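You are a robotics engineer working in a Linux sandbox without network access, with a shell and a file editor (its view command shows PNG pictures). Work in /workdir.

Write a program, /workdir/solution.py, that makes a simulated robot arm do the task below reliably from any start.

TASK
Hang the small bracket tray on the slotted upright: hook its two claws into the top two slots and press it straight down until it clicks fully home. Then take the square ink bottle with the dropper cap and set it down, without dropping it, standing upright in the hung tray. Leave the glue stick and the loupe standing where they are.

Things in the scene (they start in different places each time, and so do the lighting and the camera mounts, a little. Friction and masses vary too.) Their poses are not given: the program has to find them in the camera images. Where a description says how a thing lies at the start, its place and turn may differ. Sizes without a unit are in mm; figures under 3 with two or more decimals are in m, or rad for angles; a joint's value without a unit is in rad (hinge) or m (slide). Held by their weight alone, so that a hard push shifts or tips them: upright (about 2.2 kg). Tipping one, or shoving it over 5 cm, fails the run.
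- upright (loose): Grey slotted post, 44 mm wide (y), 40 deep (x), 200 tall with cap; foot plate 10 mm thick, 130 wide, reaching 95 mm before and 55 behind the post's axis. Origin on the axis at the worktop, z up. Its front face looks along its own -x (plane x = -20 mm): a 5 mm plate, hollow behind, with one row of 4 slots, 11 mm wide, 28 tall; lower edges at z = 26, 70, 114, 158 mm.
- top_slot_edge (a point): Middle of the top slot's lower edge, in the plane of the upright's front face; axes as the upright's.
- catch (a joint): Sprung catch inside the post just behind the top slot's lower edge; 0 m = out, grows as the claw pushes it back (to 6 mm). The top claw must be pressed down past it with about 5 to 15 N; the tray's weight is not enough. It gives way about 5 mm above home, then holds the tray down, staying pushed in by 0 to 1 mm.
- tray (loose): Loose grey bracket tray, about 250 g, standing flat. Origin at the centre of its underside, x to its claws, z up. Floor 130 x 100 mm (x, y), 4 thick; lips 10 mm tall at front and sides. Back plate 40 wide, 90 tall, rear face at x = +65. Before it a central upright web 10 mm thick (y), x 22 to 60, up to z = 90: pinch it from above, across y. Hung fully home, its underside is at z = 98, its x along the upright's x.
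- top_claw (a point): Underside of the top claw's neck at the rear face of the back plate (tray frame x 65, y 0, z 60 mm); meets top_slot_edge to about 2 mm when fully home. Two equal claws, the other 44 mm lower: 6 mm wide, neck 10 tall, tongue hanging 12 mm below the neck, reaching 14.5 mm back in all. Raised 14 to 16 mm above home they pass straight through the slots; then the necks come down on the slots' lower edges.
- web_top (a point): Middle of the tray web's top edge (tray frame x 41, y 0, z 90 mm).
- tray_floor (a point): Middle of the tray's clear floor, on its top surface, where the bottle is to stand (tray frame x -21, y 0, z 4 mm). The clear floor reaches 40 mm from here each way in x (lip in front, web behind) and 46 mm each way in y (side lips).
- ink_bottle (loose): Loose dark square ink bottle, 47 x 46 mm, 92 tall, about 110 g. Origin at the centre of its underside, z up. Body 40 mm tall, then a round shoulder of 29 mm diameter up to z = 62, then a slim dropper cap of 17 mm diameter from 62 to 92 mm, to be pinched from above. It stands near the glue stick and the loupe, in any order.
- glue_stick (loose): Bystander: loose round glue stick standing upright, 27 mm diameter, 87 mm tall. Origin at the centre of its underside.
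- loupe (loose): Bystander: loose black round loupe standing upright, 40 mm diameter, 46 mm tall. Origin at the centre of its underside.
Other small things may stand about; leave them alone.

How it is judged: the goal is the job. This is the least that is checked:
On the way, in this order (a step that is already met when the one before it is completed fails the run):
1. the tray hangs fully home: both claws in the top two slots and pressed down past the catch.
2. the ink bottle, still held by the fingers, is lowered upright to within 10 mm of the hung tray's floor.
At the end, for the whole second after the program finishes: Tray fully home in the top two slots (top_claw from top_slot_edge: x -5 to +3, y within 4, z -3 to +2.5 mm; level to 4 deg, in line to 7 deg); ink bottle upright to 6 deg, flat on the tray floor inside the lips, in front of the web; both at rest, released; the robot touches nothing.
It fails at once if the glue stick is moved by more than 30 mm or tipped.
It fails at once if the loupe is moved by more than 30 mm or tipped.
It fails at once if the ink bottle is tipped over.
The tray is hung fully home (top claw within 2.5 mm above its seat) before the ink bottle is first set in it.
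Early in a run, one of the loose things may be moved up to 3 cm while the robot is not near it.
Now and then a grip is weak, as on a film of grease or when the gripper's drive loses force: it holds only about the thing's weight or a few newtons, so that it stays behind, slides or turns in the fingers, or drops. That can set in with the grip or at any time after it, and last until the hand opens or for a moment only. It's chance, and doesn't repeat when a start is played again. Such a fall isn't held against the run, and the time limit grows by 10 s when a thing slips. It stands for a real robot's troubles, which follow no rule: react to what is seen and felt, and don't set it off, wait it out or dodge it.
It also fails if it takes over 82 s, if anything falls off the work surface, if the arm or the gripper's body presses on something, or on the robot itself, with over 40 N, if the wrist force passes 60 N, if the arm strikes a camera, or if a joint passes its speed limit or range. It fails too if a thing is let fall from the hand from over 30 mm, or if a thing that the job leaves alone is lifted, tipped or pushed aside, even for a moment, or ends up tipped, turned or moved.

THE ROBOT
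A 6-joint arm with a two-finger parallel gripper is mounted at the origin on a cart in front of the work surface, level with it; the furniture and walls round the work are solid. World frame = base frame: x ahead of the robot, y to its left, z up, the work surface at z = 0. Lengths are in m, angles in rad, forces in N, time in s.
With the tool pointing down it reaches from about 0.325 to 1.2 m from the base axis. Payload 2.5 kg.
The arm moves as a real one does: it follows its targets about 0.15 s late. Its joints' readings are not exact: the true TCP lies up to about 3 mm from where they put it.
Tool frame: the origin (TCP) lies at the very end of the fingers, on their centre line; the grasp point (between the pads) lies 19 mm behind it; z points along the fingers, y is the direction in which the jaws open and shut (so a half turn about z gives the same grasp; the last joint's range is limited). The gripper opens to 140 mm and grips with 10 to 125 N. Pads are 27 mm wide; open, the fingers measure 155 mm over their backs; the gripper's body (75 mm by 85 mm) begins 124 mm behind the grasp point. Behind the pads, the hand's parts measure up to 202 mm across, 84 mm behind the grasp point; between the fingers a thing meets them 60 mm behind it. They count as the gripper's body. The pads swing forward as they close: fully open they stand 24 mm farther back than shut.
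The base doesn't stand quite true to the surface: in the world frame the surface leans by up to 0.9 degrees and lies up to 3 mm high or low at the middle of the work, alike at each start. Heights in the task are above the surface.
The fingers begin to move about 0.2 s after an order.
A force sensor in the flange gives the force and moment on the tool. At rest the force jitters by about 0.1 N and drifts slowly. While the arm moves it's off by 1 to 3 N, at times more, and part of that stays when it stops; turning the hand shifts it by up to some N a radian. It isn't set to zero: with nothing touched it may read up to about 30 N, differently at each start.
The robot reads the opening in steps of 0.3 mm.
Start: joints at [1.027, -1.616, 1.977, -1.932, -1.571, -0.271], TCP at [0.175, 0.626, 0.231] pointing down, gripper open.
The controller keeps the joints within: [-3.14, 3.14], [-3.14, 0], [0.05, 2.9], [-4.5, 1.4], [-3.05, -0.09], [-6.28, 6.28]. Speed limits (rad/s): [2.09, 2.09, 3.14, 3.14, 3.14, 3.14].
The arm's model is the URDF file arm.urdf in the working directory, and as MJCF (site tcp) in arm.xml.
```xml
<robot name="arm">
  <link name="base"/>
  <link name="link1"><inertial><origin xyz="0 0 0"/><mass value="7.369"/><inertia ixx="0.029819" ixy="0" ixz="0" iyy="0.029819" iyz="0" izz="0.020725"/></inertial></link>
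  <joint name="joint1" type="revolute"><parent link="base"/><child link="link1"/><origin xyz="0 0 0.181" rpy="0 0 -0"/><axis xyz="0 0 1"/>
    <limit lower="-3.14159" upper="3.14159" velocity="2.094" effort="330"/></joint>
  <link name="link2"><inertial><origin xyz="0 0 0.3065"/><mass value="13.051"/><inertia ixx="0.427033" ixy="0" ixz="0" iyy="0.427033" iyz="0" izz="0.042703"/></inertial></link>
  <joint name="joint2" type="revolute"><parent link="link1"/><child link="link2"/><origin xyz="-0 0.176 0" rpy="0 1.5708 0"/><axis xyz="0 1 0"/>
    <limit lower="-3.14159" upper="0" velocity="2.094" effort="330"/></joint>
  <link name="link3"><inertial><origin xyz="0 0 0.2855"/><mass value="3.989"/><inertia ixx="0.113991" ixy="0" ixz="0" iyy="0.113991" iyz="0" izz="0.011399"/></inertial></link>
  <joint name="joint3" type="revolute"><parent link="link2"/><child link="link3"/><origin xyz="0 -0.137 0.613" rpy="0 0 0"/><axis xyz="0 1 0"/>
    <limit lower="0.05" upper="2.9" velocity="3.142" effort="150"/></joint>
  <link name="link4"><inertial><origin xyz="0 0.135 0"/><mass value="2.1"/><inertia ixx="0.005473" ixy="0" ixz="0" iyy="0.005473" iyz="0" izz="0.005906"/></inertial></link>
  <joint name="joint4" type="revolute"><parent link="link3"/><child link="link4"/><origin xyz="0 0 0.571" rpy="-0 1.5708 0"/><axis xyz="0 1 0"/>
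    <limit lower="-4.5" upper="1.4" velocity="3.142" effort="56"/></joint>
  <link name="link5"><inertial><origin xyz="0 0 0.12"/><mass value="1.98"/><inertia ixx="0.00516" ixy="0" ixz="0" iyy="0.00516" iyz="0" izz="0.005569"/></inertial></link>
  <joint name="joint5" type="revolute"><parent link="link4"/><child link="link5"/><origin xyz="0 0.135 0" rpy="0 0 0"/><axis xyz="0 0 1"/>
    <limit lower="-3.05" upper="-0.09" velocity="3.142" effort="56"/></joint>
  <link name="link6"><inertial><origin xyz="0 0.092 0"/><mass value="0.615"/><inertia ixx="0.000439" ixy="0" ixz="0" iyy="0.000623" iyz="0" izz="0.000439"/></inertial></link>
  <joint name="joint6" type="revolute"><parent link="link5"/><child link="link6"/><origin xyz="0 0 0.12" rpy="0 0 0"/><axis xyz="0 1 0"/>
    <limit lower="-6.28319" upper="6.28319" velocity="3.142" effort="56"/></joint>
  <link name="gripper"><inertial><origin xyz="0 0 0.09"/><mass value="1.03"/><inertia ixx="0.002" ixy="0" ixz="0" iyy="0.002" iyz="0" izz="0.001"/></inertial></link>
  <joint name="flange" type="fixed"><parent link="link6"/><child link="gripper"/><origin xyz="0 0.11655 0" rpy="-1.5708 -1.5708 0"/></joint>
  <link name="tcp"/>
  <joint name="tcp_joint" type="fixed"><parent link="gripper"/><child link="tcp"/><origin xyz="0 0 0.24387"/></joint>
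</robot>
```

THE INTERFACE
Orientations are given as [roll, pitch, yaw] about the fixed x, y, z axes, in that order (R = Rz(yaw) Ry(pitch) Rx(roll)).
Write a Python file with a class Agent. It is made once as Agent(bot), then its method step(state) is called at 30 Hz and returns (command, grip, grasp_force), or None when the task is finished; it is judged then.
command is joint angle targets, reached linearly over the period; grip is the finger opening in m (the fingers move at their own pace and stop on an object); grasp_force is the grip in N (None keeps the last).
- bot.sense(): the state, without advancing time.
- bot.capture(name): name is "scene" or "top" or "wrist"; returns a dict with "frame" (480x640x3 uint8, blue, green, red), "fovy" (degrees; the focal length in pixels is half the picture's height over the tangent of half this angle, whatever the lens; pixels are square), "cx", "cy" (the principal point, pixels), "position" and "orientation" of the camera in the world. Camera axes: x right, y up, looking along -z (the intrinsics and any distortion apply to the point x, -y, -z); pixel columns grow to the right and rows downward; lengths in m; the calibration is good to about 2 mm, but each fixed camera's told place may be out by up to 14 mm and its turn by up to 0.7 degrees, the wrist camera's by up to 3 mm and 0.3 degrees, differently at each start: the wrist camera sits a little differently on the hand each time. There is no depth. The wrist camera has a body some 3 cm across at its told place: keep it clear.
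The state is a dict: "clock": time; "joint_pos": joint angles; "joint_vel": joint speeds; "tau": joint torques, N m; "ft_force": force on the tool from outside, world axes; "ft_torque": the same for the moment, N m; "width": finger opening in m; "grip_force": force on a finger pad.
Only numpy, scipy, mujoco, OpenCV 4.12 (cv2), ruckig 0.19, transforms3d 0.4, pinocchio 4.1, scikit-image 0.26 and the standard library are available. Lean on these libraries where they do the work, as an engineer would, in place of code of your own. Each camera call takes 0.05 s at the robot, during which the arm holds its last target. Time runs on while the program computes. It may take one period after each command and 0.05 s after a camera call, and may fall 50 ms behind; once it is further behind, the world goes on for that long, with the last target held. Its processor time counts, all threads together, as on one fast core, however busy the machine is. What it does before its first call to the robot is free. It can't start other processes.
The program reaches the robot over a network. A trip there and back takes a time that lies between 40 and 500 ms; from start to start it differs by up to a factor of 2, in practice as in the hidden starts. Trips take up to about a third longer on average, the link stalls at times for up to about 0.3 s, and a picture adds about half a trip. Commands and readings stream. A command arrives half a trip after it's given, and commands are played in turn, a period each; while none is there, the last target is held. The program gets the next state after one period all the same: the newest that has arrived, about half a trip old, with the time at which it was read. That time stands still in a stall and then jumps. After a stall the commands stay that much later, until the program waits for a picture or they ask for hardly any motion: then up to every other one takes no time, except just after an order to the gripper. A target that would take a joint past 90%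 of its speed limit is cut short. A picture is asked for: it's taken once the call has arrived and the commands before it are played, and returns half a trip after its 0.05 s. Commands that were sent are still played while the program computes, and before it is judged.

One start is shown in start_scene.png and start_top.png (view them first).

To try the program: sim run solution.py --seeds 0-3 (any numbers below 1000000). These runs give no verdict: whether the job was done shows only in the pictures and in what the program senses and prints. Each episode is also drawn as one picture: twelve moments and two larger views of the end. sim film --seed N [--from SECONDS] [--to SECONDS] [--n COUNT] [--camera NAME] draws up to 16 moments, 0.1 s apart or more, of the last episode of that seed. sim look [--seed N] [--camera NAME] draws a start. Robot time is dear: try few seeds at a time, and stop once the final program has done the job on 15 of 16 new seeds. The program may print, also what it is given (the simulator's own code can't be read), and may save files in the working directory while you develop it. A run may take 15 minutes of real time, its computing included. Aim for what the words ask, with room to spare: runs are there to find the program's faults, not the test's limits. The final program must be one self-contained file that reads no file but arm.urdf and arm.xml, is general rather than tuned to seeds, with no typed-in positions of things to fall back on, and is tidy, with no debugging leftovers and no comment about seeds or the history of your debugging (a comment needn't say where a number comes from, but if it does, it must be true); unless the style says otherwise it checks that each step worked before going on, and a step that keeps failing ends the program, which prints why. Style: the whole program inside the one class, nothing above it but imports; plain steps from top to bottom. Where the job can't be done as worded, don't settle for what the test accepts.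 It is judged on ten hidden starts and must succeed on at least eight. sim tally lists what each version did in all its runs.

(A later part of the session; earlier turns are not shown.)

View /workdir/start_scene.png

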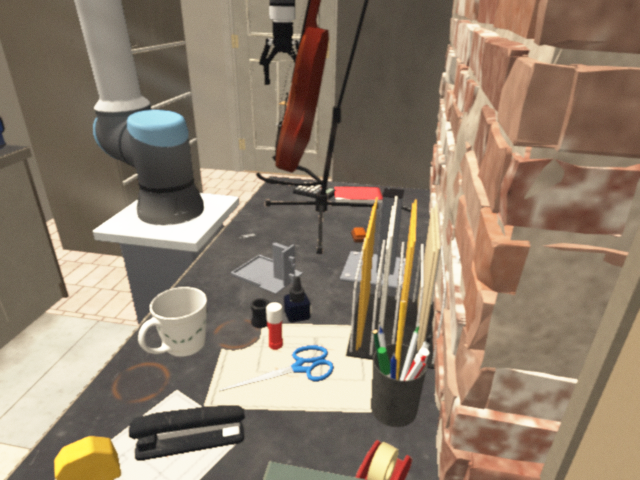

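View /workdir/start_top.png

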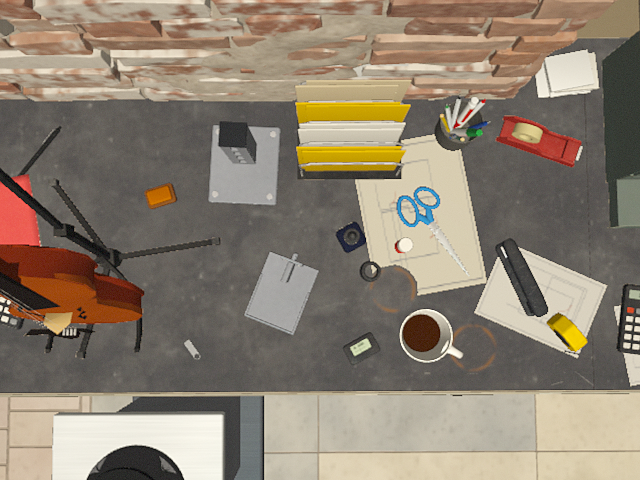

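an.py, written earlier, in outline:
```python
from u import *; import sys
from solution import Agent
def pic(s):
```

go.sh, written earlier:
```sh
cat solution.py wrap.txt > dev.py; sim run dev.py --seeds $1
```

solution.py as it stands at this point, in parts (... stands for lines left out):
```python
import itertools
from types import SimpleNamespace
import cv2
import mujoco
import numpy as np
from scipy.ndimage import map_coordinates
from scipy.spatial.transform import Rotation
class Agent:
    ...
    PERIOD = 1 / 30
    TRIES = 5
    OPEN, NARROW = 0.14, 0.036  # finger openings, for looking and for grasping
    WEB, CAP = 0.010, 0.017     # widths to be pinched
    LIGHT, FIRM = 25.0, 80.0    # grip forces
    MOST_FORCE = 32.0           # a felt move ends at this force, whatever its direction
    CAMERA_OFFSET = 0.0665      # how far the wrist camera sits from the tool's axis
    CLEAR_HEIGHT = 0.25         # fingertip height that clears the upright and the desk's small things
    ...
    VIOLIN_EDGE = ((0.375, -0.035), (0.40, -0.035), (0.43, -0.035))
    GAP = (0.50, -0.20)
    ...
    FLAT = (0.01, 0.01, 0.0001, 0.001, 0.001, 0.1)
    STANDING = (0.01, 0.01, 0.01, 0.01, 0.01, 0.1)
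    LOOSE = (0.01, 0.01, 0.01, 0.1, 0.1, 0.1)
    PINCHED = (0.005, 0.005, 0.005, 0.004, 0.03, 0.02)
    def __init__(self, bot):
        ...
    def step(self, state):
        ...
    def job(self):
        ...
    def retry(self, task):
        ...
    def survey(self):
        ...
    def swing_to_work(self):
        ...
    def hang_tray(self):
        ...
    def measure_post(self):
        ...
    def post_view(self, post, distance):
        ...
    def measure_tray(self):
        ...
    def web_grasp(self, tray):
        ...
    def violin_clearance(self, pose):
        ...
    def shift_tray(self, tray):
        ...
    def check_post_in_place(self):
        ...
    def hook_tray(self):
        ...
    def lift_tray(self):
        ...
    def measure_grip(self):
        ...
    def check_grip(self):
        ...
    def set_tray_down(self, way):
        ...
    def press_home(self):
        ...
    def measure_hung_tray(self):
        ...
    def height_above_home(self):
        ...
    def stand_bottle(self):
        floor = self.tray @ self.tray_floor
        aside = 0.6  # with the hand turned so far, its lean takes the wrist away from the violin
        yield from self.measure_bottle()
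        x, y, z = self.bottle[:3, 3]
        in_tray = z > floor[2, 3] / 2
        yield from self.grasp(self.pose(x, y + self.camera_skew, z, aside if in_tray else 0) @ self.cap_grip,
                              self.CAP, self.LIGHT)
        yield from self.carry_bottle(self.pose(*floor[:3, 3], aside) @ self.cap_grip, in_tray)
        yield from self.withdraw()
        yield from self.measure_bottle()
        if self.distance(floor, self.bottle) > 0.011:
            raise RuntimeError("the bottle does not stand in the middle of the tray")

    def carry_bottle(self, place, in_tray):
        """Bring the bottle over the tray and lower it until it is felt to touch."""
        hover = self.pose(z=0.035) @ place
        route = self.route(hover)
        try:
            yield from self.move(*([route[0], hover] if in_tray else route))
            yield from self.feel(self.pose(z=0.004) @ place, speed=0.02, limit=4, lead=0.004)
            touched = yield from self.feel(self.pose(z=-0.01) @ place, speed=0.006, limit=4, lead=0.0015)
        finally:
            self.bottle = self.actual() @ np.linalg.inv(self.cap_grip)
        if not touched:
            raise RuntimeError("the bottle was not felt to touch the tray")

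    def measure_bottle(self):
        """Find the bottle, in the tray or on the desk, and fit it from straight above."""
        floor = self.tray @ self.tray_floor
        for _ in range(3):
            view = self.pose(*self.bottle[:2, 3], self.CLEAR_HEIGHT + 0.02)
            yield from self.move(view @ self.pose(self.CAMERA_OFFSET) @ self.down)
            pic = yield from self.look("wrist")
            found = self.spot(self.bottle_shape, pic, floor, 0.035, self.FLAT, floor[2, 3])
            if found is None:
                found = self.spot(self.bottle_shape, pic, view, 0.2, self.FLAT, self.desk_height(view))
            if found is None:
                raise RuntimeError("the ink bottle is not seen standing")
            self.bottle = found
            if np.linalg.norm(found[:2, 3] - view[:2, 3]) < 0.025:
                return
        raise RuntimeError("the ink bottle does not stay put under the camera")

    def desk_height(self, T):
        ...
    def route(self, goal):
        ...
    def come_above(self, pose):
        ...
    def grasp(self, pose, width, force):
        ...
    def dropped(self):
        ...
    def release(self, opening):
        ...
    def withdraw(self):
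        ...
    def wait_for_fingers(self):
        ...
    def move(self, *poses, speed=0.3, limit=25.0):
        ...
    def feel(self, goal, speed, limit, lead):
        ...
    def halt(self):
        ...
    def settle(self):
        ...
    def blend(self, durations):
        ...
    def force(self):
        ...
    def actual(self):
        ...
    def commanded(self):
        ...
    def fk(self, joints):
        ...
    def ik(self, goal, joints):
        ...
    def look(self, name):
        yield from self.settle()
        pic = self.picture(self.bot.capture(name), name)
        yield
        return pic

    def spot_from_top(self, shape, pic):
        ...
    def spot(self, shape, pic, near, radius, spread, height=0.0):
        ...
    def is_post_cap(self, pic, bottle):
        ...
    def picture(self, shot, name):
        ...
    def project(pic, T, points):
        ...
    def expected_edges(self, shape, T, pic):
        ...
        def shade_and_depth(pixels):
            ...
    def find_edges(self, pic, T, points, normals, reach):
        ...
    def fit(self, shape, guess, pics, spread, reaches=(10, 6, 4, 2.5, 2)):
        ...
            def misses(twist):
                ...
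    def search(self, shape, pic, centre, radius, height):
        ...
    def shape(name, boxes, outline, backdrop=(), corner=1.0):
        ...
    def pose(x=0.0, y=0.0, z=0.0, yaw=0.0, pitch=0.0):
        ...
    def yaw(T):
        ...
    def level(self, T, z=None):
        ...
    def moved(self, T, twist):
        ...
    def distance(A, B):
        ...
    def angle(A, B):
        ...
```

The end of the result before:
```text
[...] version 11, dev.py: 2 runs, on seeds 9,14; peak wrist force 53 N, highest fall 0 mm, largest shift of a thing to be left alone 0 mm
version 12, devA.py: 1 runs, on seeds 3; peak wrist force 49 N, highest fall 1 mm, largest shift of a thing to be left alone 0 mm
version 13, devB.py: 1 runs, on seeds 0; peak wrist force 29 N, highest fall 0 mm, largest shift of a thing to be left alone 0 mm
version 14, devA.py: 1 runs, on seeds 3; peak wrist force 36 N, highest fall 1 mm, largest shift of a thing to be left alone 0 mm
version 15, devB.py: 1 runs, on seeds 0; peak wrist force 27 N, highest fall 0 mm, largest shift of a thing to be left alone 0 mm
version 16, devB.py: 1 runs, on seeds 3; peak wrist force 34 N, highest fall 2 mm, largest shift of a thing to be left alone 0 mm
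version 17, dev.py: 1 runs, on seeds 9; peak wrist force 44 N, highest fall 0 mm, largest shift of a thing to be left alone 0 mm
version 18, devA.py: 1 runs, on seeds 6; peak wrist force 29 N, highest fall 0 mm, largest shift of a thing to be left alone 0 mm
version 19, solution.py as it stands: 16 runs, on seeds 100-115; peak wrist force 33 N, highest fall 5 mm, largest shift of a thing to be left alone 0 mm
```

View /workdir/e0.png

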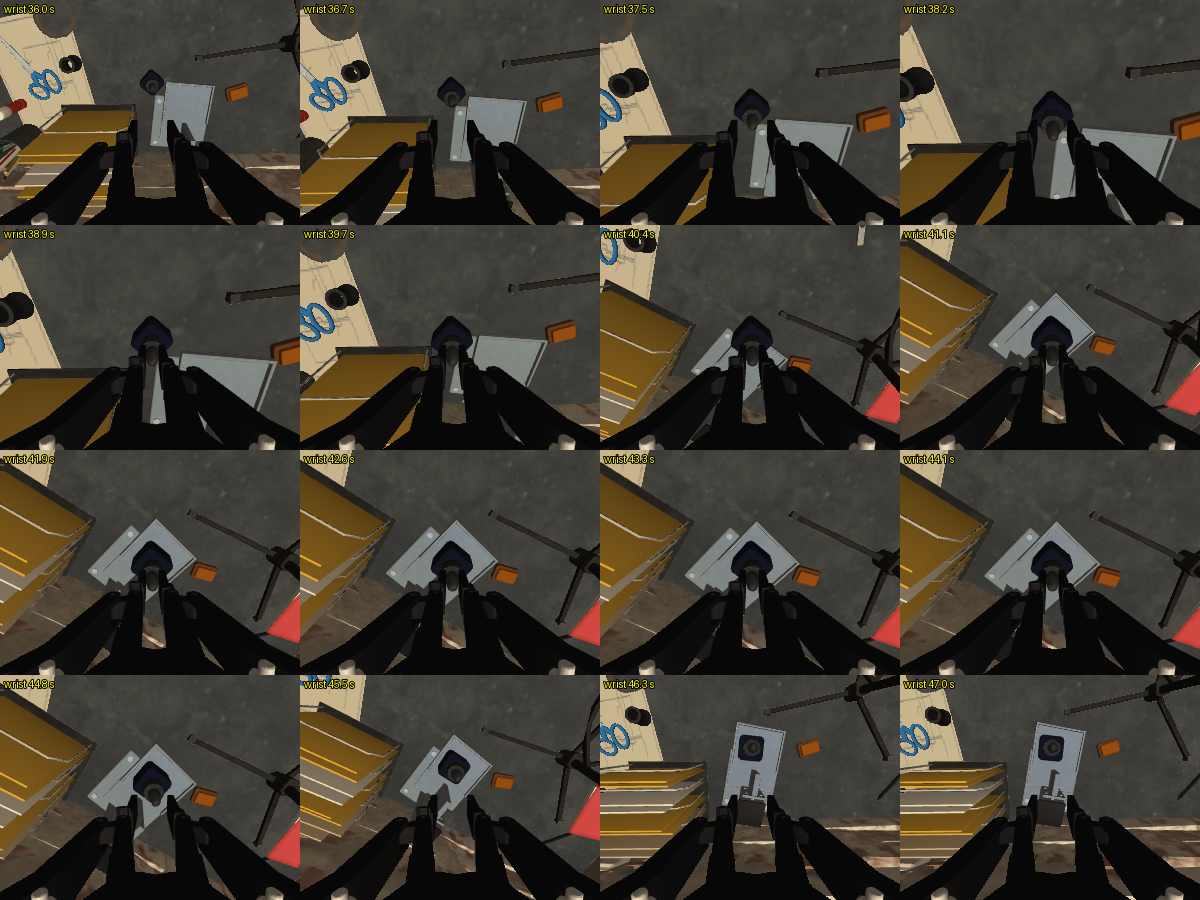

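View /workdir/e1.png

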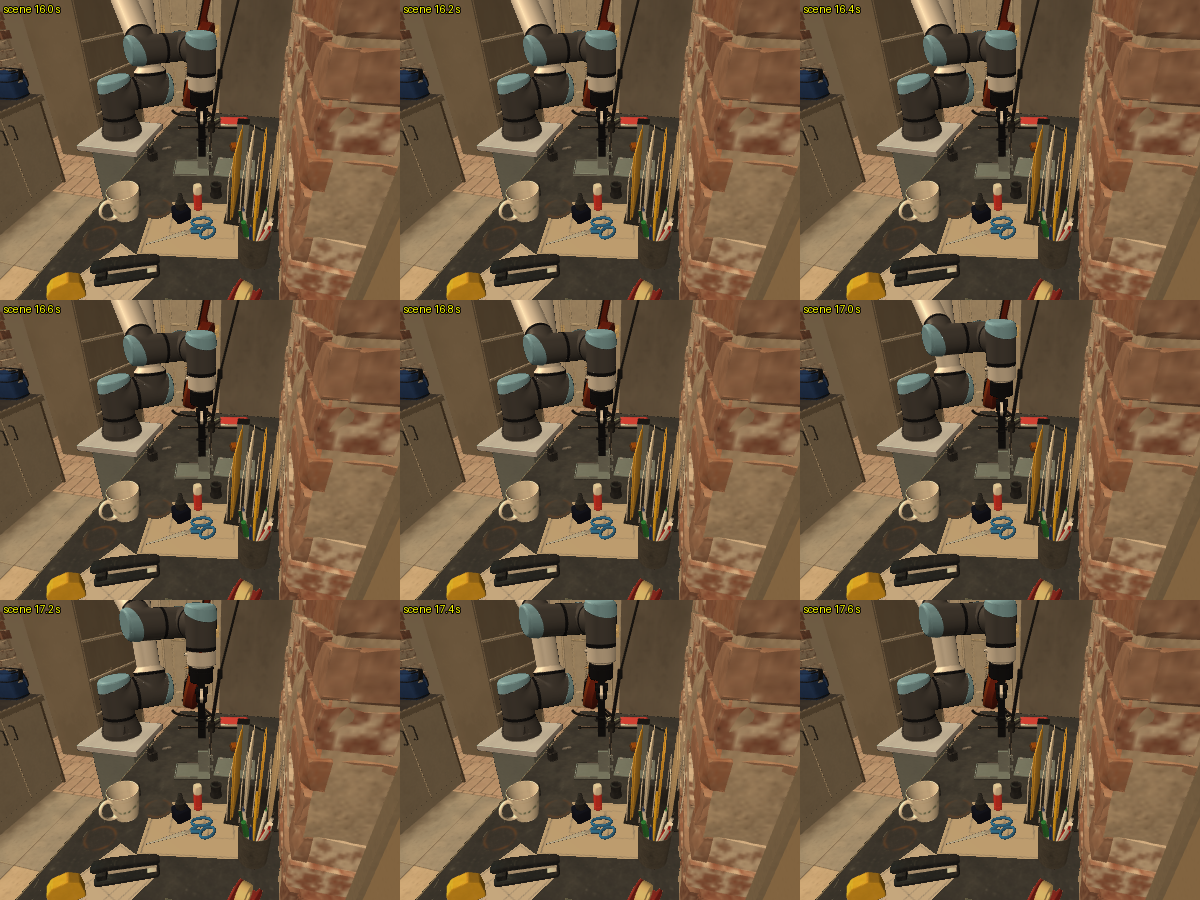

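```bash
cd /workdir; a=$(sim film --seed 108 --from 36.6 --to 39.9 --n 12 --camera wrist | cut -d' ' -f2); cp $a e0.png; a=$(sim film --seed 108 --from 36.6 --to 39.9 --n 12 --camera top| cut -d' ' -f2); cp $a e1.png; sim look --seed 108 --camera top
```

View /workdir/e0.png

```text
picture: /workdir/pics/look_33.png
```

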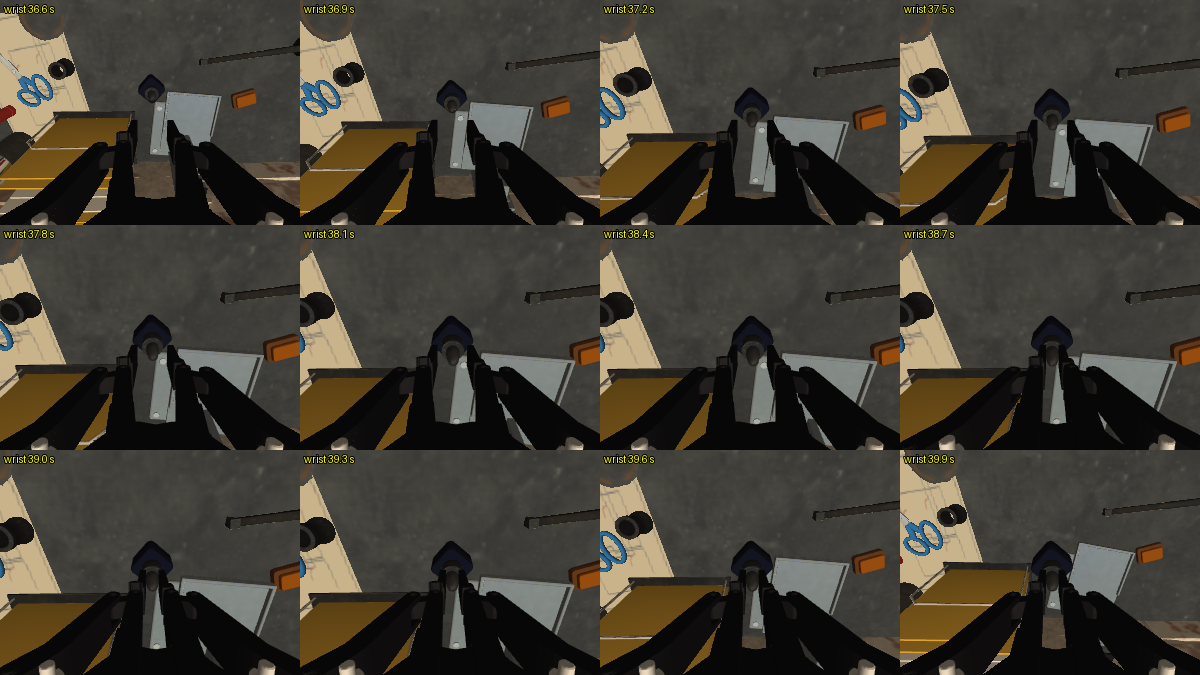

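```bash
cd /workdir; python3 - <<'E'
s=open('solution.py').read()
def R(a,b,n=1):
    global s
    assert s.count(a)==1,(a,s.count(a))
    s=s.replace(a,b)
R('''        yield from self.measure_bottle()
        if self.distance(floor, self.bottle) > 0.011:
''','''        pic = yield from self.measure_bottle()
        tray, support = self.fit(self.hung_shape, self.tray, [pic], self.FLAT)
        if support > 0.7:
            self.tray = tray
        if self.distance(self.tray @ self.tray_floor, self.bottle) > 0.011:
''')
R('''        route = self.route(hover)
        try:
            yield from self.move(*([route[0], hover] if in_tray else route))
''','''        try:
            if not in_tray:
                yield from self.clear_overhang()
            route = self.route(hover)
            yield from self.move(*([route[0], hover] if in_tray else route))
''')
R('''    def measure_bottle(self):
        """Find the bottle, in the tray or on the desk, and fit it from straight above."""''','''    def clear_overhang(self):
        """If the held bottle would catch on the hung tray as it rises, first draw it out, aside and back."""
        room = 0.04  # the bottle's half diagonal and a margin
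        _, half_length, half_width, _ = self.tray_shape.outline
        centre = (np.linalg.inv(self.tray) @ self.bottle)[:2, 3]
        away = centre - np.clip(centre, (-half_length, -half_width), (half_length, half_width))
        distance = np.linalg.norm(away)
        if 0 < distance < room:
            x, y = self.tray[:2, :2] @ away * (room / distance - 1)
            back = -0.5 * (room - distance)
            yield from self.move(self.pose(z=0.015) @ self.commanded(),
                                 self.pose(min(x, back), y, 0.035) @ self.commanded(), limit=10)

    def measure_bottle(self):
        """Find the bottle, in the tray or on the desk, and fit it from straight above; returns the picture."""''')
R('''< 0.025:
                return
''','''< 0.025:
                return pic
''')
open('solution.py','w').write(s)
E
sh go.sh 108; sh go.sh 22; for t in -2 -1; do python3 an.py $t f | tail -9; python3 - $t <<'E'
from an import *
L,P,F=load(sys.argv[1])
T=[f[5] for f in F if f[1][0]=='h'][0]; B=[f[5] for f in F if f[1][0]=='b'][1]; print('bottle in tray frame',ps(np.linalg.inv(T)@B))
S=[(s,ph) for s,q,o,ph in L if ph.startswith('stand')]; f=np.array([fk(s['joint_pos'])[1].T@s['ft_force'] for s,_ in S]); f-=f[0]
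last=None
import itertools
for ph,g in itertools.groupby(zip(S,f),lambda a:a[0][1]):
    g=list(g); x=np.array([b for a,b in g]); print('%.1f'%g[0][0][0]['clock'],ph,np.ptp(x,axis=0).round(1))
E
done
```

```text
seed 108: ran (56.16 s, 0.85 s of it while the program computed)
  peaks (forces smoothed over 0.04 s; joint_speed as a share of its limit): {'wrist_N': 28.89, 'joint_speed': 0.77}
  printed:
    tag 217160629
    12.3 s, hang_tray: the upright has been moved.
    40.1 s, stand_bottle: it slipped out of the fingers.
    Done: the tray hangs home and the ink bottle stands in it.
seed 108 drawn, picture: /workdir/pics/film_55_108.png
1 run
seed 22: ran (42.4 s, 0.42 s of it while the program computed)
  peaks (forces smoothed over 0.04 s; joint_speed as a share of its limit): {'wrist_N': 28.14, 'joint_speed': 0.77}
  printed:
    tag 217254292
    Done: the tray hangs home and the ink bottle stands in it.
seed 22 drawn, picture: /workdir/pics/film_56_22.png
1 run
27.1 tray_shape [12] [ 550.05 -183.45  106.42   -0.37   -0.07   -4.92] 0.97
33.5 hung_shape [13] [ 583.18 -186.65   89.55   -0.56   -1.24   -5.1 ] 0.93
33.5 hung_shape [13] [ 583.19 -186.65   89.6    -0.56   -1.26   -5.1 ] 0.94
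33.5 hung_shape [13] [ 583.2  -186.65   89.65   -0.56   -1.28   -5.1 ] 0.94
33.5 hung_shape [13] [ 583.43 -186.66   91.18   -0.63   -0.47   -5.  ] 0.82
35.6 bottle_shape [14] [ 532.   -258.96   -6.15    0.     -0.    -40.97] 1.00
42.6 bottle_shape [15] [ 531.62 -266.89   -6.17   -0.      0.    -39.86] 1.00
54.8 bottle_shape [16] [ 561.86 -186.96   93.14    0.     -0.     -6.6 ] 1.00
54.8 hung_shape [16] [ 583.55 -185.91   89.6    -0.54   -1.27   -5.79] 0.91
bottle in tray frame [-46.61 -75.65 -95.46  -0.27   1.33 -35.86]
34.3 stand_bottle/measure_bottle/move [2.  3.2 1.9]
35.0 stand_bottle/measure_bottle/look/settle [1.2 1.7 1.1]
35.4 stand_bottle/measure_bottle/look [0. 0. 0.]
35.6 stand_bottle/grasp/come_above/move [7.6 2.  4.2]
37.3 stand_bottle/grasp/move [1.6 1.7 2.5]
38.2 stand_bottle/grasp/settle [1.1 1.5 4. ]
38.5 stand_bottle/grasp/wait_for_fingers [2.1 3.1 5. ]
39.5 stand_bottle/carry_bottle/clear_overhang/move [2.  1.2 1.8]
40.1 stand_bottle/carry_bottle/move [0.6 0.  0.4]
41.4 stand_bottle/measure_bottle/move [6.  1.6 2.5]
42.1 stand_bottle/measure_bottle/look/settle [2.1 1.6 1.1]
42.4 stand_bottle/measure_bottle/look [0. 0. 0.]
42.6 stand_bottle/grasp/come_above/move [7.7 2.2 4.3]
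44.4 stand_bottle/grasp/move [1.7 1.7 2.3]
45.2 stand_bottle/grasp/settle [0.6 1.1 0.9]
45.5 stand_bottle/grasp/wait_for_fingers [0.7 1.1 3.7]
46.2 stand_bottle/carry_bottle/clear_overhang/move [1.6 1.8 5. ]
46.8 stand_bottle/carry_bottle/move [3.6 8.6 4.1]
48.5 stand_bottle/carry_bottle/feel/settle [2.  1.  0.9]
48.9 stand_bottle/carry_bottle/feel [1.4 1.6 1.4]
51.1 stand_bottle/carry_bottle/feel/settle [0. 0. 0.]
51.2 stand_bottle/carry_bottle/feel [1.1 0.9 3. ]
52.2 stand_bottle/withdraw/release/wait_for_fingers [1.2 1.  8.5]
52.5 stand_bottle/withdraw/move [1.5 1.6 2.7]
53.3 stand_bottle/measure_bottle/move [4.2 8.5 2.7]
54.1 stand_bottle/measure_bottle/look/settle [2.2 1.3 0.9]
54.5 stand_bottle/measure_bottle/look [0. 0. 0.]
16.0 tray_shape [6] [ 362.31 -305.19   10.34    0.02    0.11    8.96] 0.98
18.5 tray_shape [7] [ 511.85 -175.05  107.6    -0.4     0.15    3.15] 0.98
24.8 hung_shape [8] [ 545.42 -173.74   90.32   -0.65   -1.18    2.97] 0.95
24.8 hung_shape [8] [ 545.42 -173.75   90.37   -0.65   -1.19    2.96] 0.95
24.8 hung_shape [8] [ 545.42 -173.75   90.39   -0.65   -1.21    2.96] 0.95
24.8 hung_shape [8] [ 545.72 -173.69   91.97   -0.68   -0.3     3.09] 0.78
28.4 bottle_shape [9] [ 445.77 -527.2    -2.49   -0.      0.    -23.37] 1.00
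41.0 bottle_shape [10] [ 524.13 -174.97   93.89    0.     -0.     11.36] 1.00
41.0 hung_shape [10] [ 545.51 -174.01   90.33   -0.65   -1.18    2.9 ] 0.95
bottle in tray frame [-119.67 -346.78  -94.31    0.06    1.34  -26.33]
25.6 stand_bottle/measure_bottle/move [2.4 2.9 2.5]
27.9 stand_bottle/measure_bottle/look/settle [1.1 1.3 0.4]
28.1 stand_bottle/measure_bottle/look [0. 0. 0.]
28.4 stand_bottle/grasp/come_above/move [8.  2.4 3.7]
30.0 stand_bottle/grasp/move [1.3 1.3 1.9]
30.9 stand_bottle/grasp/settle [1.  0.8 1.2]
31.2 stand_bottle/grasp/wait_for_fingers [0.6 1.9 3.6]
31.9 stand_bottle/carry_bottle/move [8.9 7.  6.4]
34.9 stand_bottle/carry_bottle/feel/settle [1.4 1.2 1.1]
35.2 stand_bottle/carry_bottle/feel [1.5 1.4 4.4]
38.4 stand_bottle/withdraw/release/wait_for_fingers [0.9 2.4 9.2]
38.8 stand_bottle/withdraw/move [1.5 1.4 3.1]
39.5 stand_bottle/measure_bottle/move [10.7  5.1  3.2]
40.3 stand_bottle/measure_bottle/look/settle [1.6 1.4 1.8]
40.8 stand_bottle/measure_bottle/look [0. 0. 0.]
```

```bash
cd /workdir; sim run solution.py --seeds 200-207 | grep -v drawn
```

```bash
cd /workdir; sim run solution.py --seeds 108 | grep -v drawn
```

```text
seed 200: ran (51.85 s, 0.48 s of it while the program computed)
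  peaks (forces smoothed over 0.04 s; joint_speed as a share of its limit): {'wrist_N': 28.47, 'joint_speed': 0.77}
  printed:
    12.3 s, hang_tray: the upright has been moved.
    Done: the tray hangs home and the ink bottle stands in it.
seed 201: ran (54.21 s, 0.46 s of it while the program computed)
  peaks (forces smoothed over 0.04 s; joint_speed as a share of its limit): {'wrist_N': 28.55, 'joint_speed': 0.77}
  printed:
    12.6 s, hang_tray: the upright has been moved.
    Done: the tray hangs home and the ink bottle stands in it.
seed 202: ran (39.38 s, 0.46 s of it while the program computed)
  peaks (forces smoothed over 0.04 s; joint_speed as a share of its limit): {'wrist_N': 28.74, 'joint_speed': 0.77}
  printed:
    Done: the tray hangs home and the ink bottle stands in it.
seed 203: ran (40.56 s, 0.33 s of it while the program computed)
  peaks (forces smoothed over 0.04 s; joint_speed as a share of its limit): {'wrist_N': 29.46, 'joint_speed': 0.77}
  printed:
    Done: the tray hangs home and the ink bottle stands in it.
seed 204: ran (46.11 s, 0.51 s of it while the program computed)
  peaks (forces smoothed over 0.04 s; joint_speed as a share of its limit): {'wrist_N': 29.11, 'joint_speed': 0.77}
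  printed:
    30.7 s, stand_bottle: it slipped out of the fingers.
    Done: the tray hangs home and the ink bottle stands in it.
seed 205: ran (41.13 s, 0.41 s of it while the program computed)
  peaks (forces smoothed over 0.04 s; joint_speed as a share of its limit): {'wrist_N': 29.3, 'joint_speed': 0.77}
  printed:
    Done: the tray hangs home and the ink bottle stands in it.
seed 206: ran (40.24 s, 0.66 s of it while the program computed)
  peaks (forces smoothed over 0.04 s; joint_speed as a share of its limit): {'wrist_N': 28.91, 'joint_speed': 0.77}
  printed:
    Done: the tray hangs home and the ink bottle stands in it.
seed 207: ran (41.59 s, 0.86 s of it while the program computed)
  peaks (forces smoothed over 0.04 s; joint_speed as a share of its limit): {'wrist_N': 28.12, 'joint_speed': 0.77}
  printed:
    Done: the tray hangs home and the ink bottle stands in it.
8 run
```

```text
seed 108: ran (49.31 s, 0.75 s of it while the program computed)
  peaks (forces smoothed over 0.04 s; joint_speed as a share of its limit): {'wrist_N': 29.24, 'joint_speed': 0.77}
  printed:
    12.2 s, hang_tray: the upright has been moved.
    Done: the tray hangs home and the ink bottle stands in it.
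1 run
```

```bash
cd /workdir; sim run solution.py --seeds 208-215 | grep -v drawn; sim tally | tail -2; python3 -c "
import cv2,glob,numpy as np,os
I=[]
for s in list(range(200,216))+[108,108]:
    f=cv2.imread(max(glob.glob(f'pics/film_*_{s}.png'),key=os.path.getmtime)); a=np.hstack([f[715:1015,160:460],cv2.resize(f[500:625,995:1120],(300,300),interpolation=cv2.INTER_CUBIC)]); a=(255*(a/255)**.65).astype(np.uint8); cv2.putText(a,str(s),(5,25),0,.8,(0,255,255),2); I.append(a)
cv2.imwrite('e0.png',np.vstack([np.hstack(I[i:i+3]) for i in range(0,18,3)]))"; cp $(sim film --seed 108 --from 37.5 --to 41.9 --n 12 --camera wrist | cut -d' ' -f2) e1.png
```

View /workdir/e0.png

View /workdir/e1.png

```text
seed 208: ran (57.51 s, 0.46 s of it while the program computed)
  peaks (forces smoothed over 0.04 s; joint_speed as a share of its limit): {'wrist_N': 30.74, 'joint_speed': 0.77}
  printed:
    18.6 s, hang_tray: the tray has slipped in the fingers.
    Done: the tray hangs home and the ink bottle stands in it.
seed 209: ran (40.72 s, 0.38 s of it while the program computed)
  peaks (forces smoothed over 0.04 s; joint_speed as a share of its limit): {'wrist_N': 28.97, 'joint_speed': 0.77}
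  printed:
    Done: the tray hangs home and the ink bottle stands in it.
seed 210: ran (53.03 s, 0.44 s of it while the program computed)
  peaks (forces smoothed over 0.04 s; joint_speed as a share of its limit): {'wrist_N': 28.83, 'joint_speed': 0.77}
  printed:
    12.5 s, hang_tray: the upright has been moved.
    Done: the tray hangs home and the ink bottle stands in it.
seed 211: ran (51.2 s, 0.44 s of it while the program computed)
  peaks (forces smoothed over 0.04 s; joint_speed as a share of its limit): {'wrist_N': 29.39, 'joint_speed': 0.77}
  printed:
    12.5 s, hang_tray: the upright has been moved.
    Done: the tray hangs home and the ink bottle stands in it.
seed 212: ran (40.96 s, 0.4 s of it while the program computed)
  peaks (forces smoothed over 0.04 s; joint_speed as a share of its limit): {'wrist_N': 28.94, 'joint_speed': 0.77}
  printed:
    Done: the tray hangs home and the ink bottle stands in it.
seed 213: ran (61.03 s, 0.42 s of it while the program computed)
  peaks (forces smoothed over 0.04 s; joint_speed as a share of its limit): {'wrist_N': 29.71, 'joint_speed': 0.77}
  printed:
    11.6 s, hang_tray: the upright has been moved.
    24.6 s, hang_tray: the tray has slipped in the fingers.
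    Done: the tray hangs home and the ink bottle stands in it.
seed 214: ran (46.66 s, 0.37 s of it while the program computed)
  peaks (forces smoothed over 0.04 s; joint_speed as a share of its limit): {'wrist_N': 30.06, 'joint_speed': 0.77}
  printed:
    11.4 s, hang_tray: the upright has been moved.
    Done: the tray hangs home and the ink bottle stands in it.
seed 215: ran (41.59 s, 0.43 s of it while the program computed)
  peaks (forces smoothed over 0.04 s; joint_speed as a share of its limit): {'wrist_N': 27.26, 'joint_speed': 0.77}
  printed:
    Done: the tray hangs home and the ink bottle stands in it.
8 run
version 20, dev.py: 2 runs, on seeds 22,108; peak wrist force 29 N, highest fall 0 mm, largest shift of a thing to be left alone 0 mm
version 21, solution.py as it stands: 17 runs, on seeds 108,200-215; peak wrist force 31 N, highest fall 0 mm, largest shift of a thing to be left alone 0 mm
```

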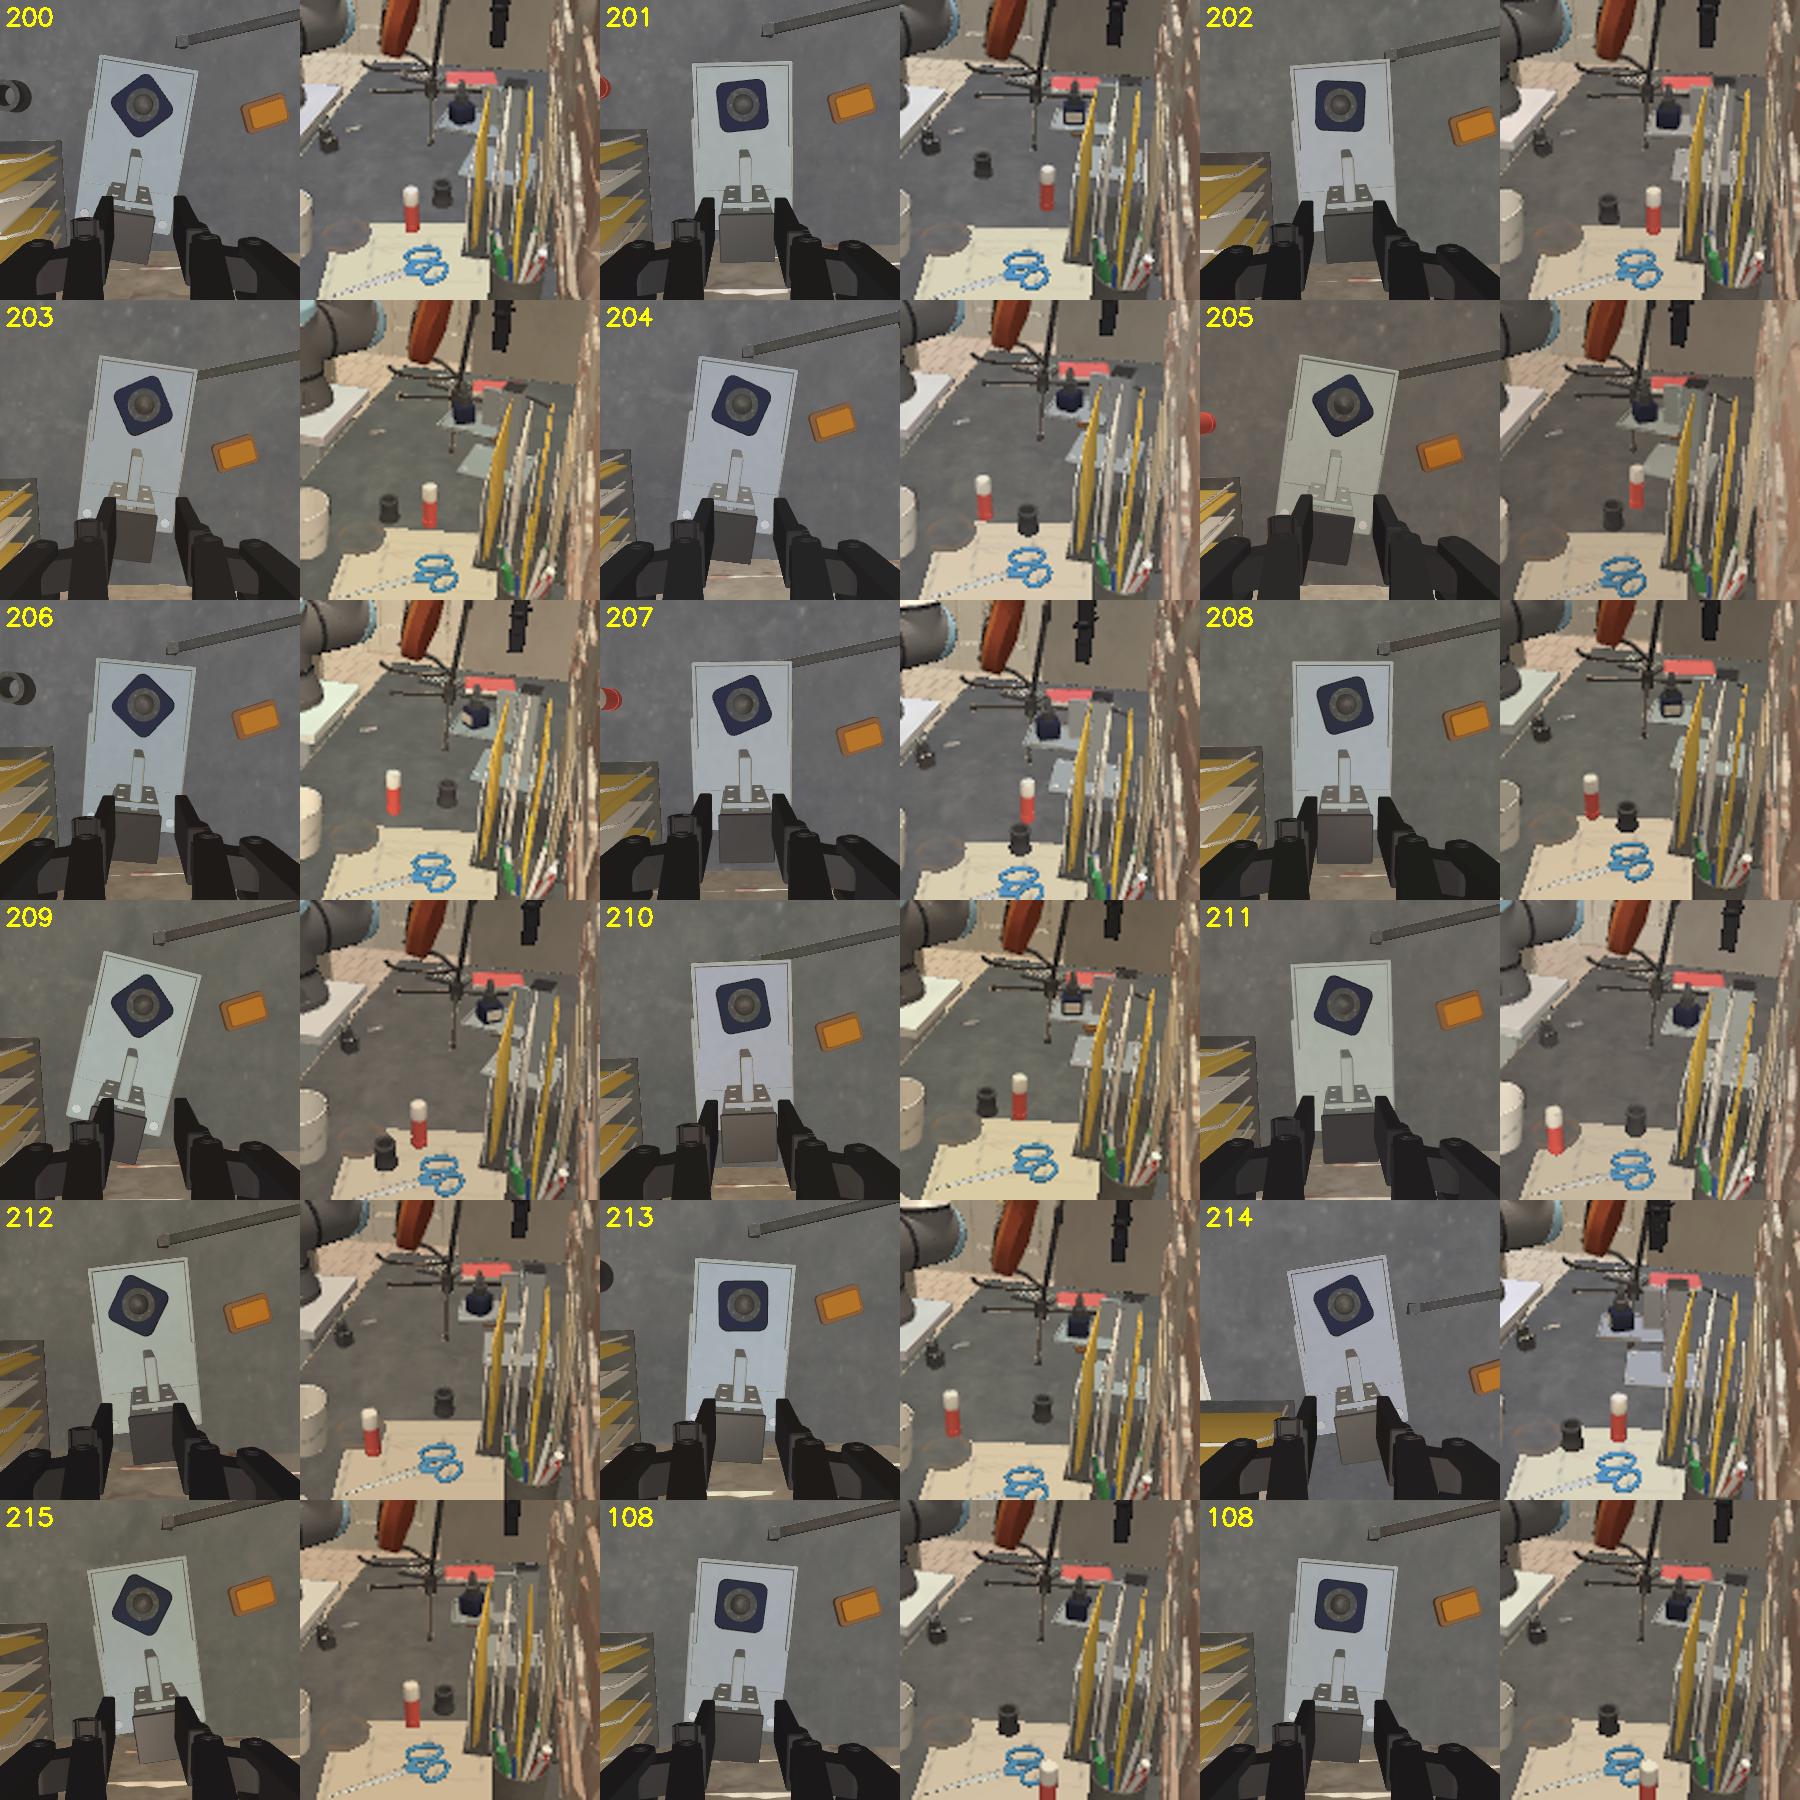

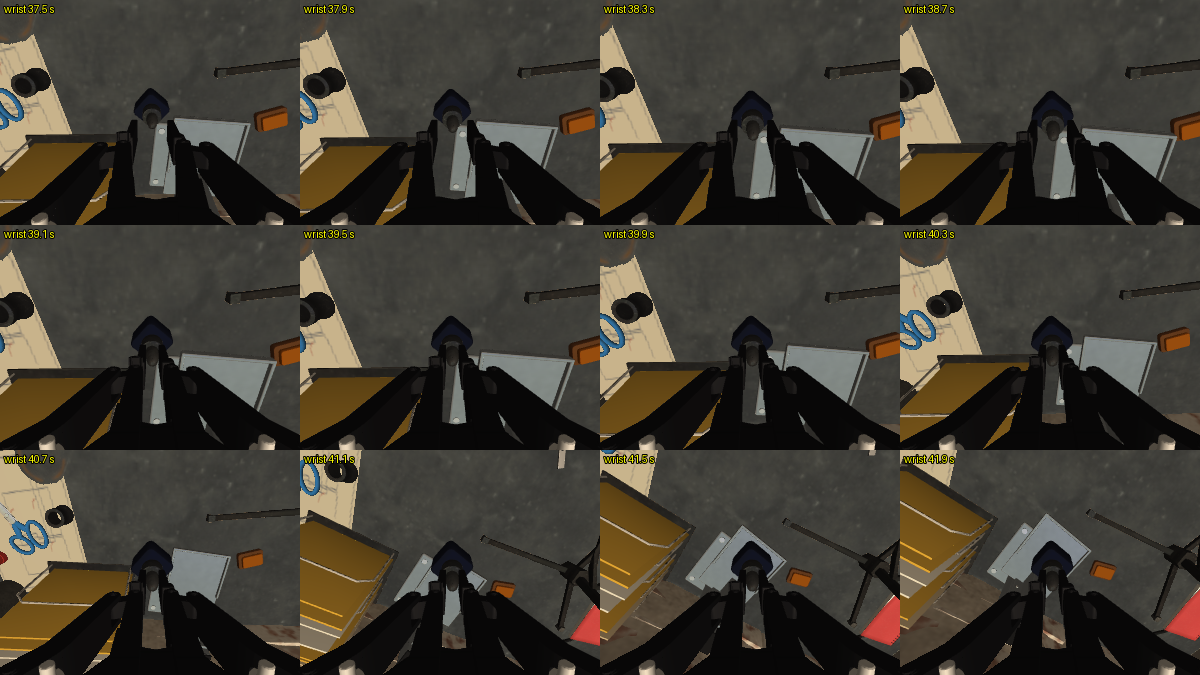

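```bash
cd /workdir; rm -rf d old __pycache__ dev*.py p[012].py t[1-7].py an.py cl.py sm.py zo.py re_.py show.py u.py vis.py *.txt go.sh m.png e?.png violin.npy; ls; grep -n -i -E "seed|debug|pickle|open\(" solution.py; sim tally | tail -1
```

```text
arm.urdf
arm.xml
pics
solution.py
start_scene.png
start_top.png
version 21, solution.py as it stands: 17 runs, on seeds 108,200-215; peak wrist force 31 N, highest fall 0 mm, largest shift of a thing to be left alone 0 mm
```

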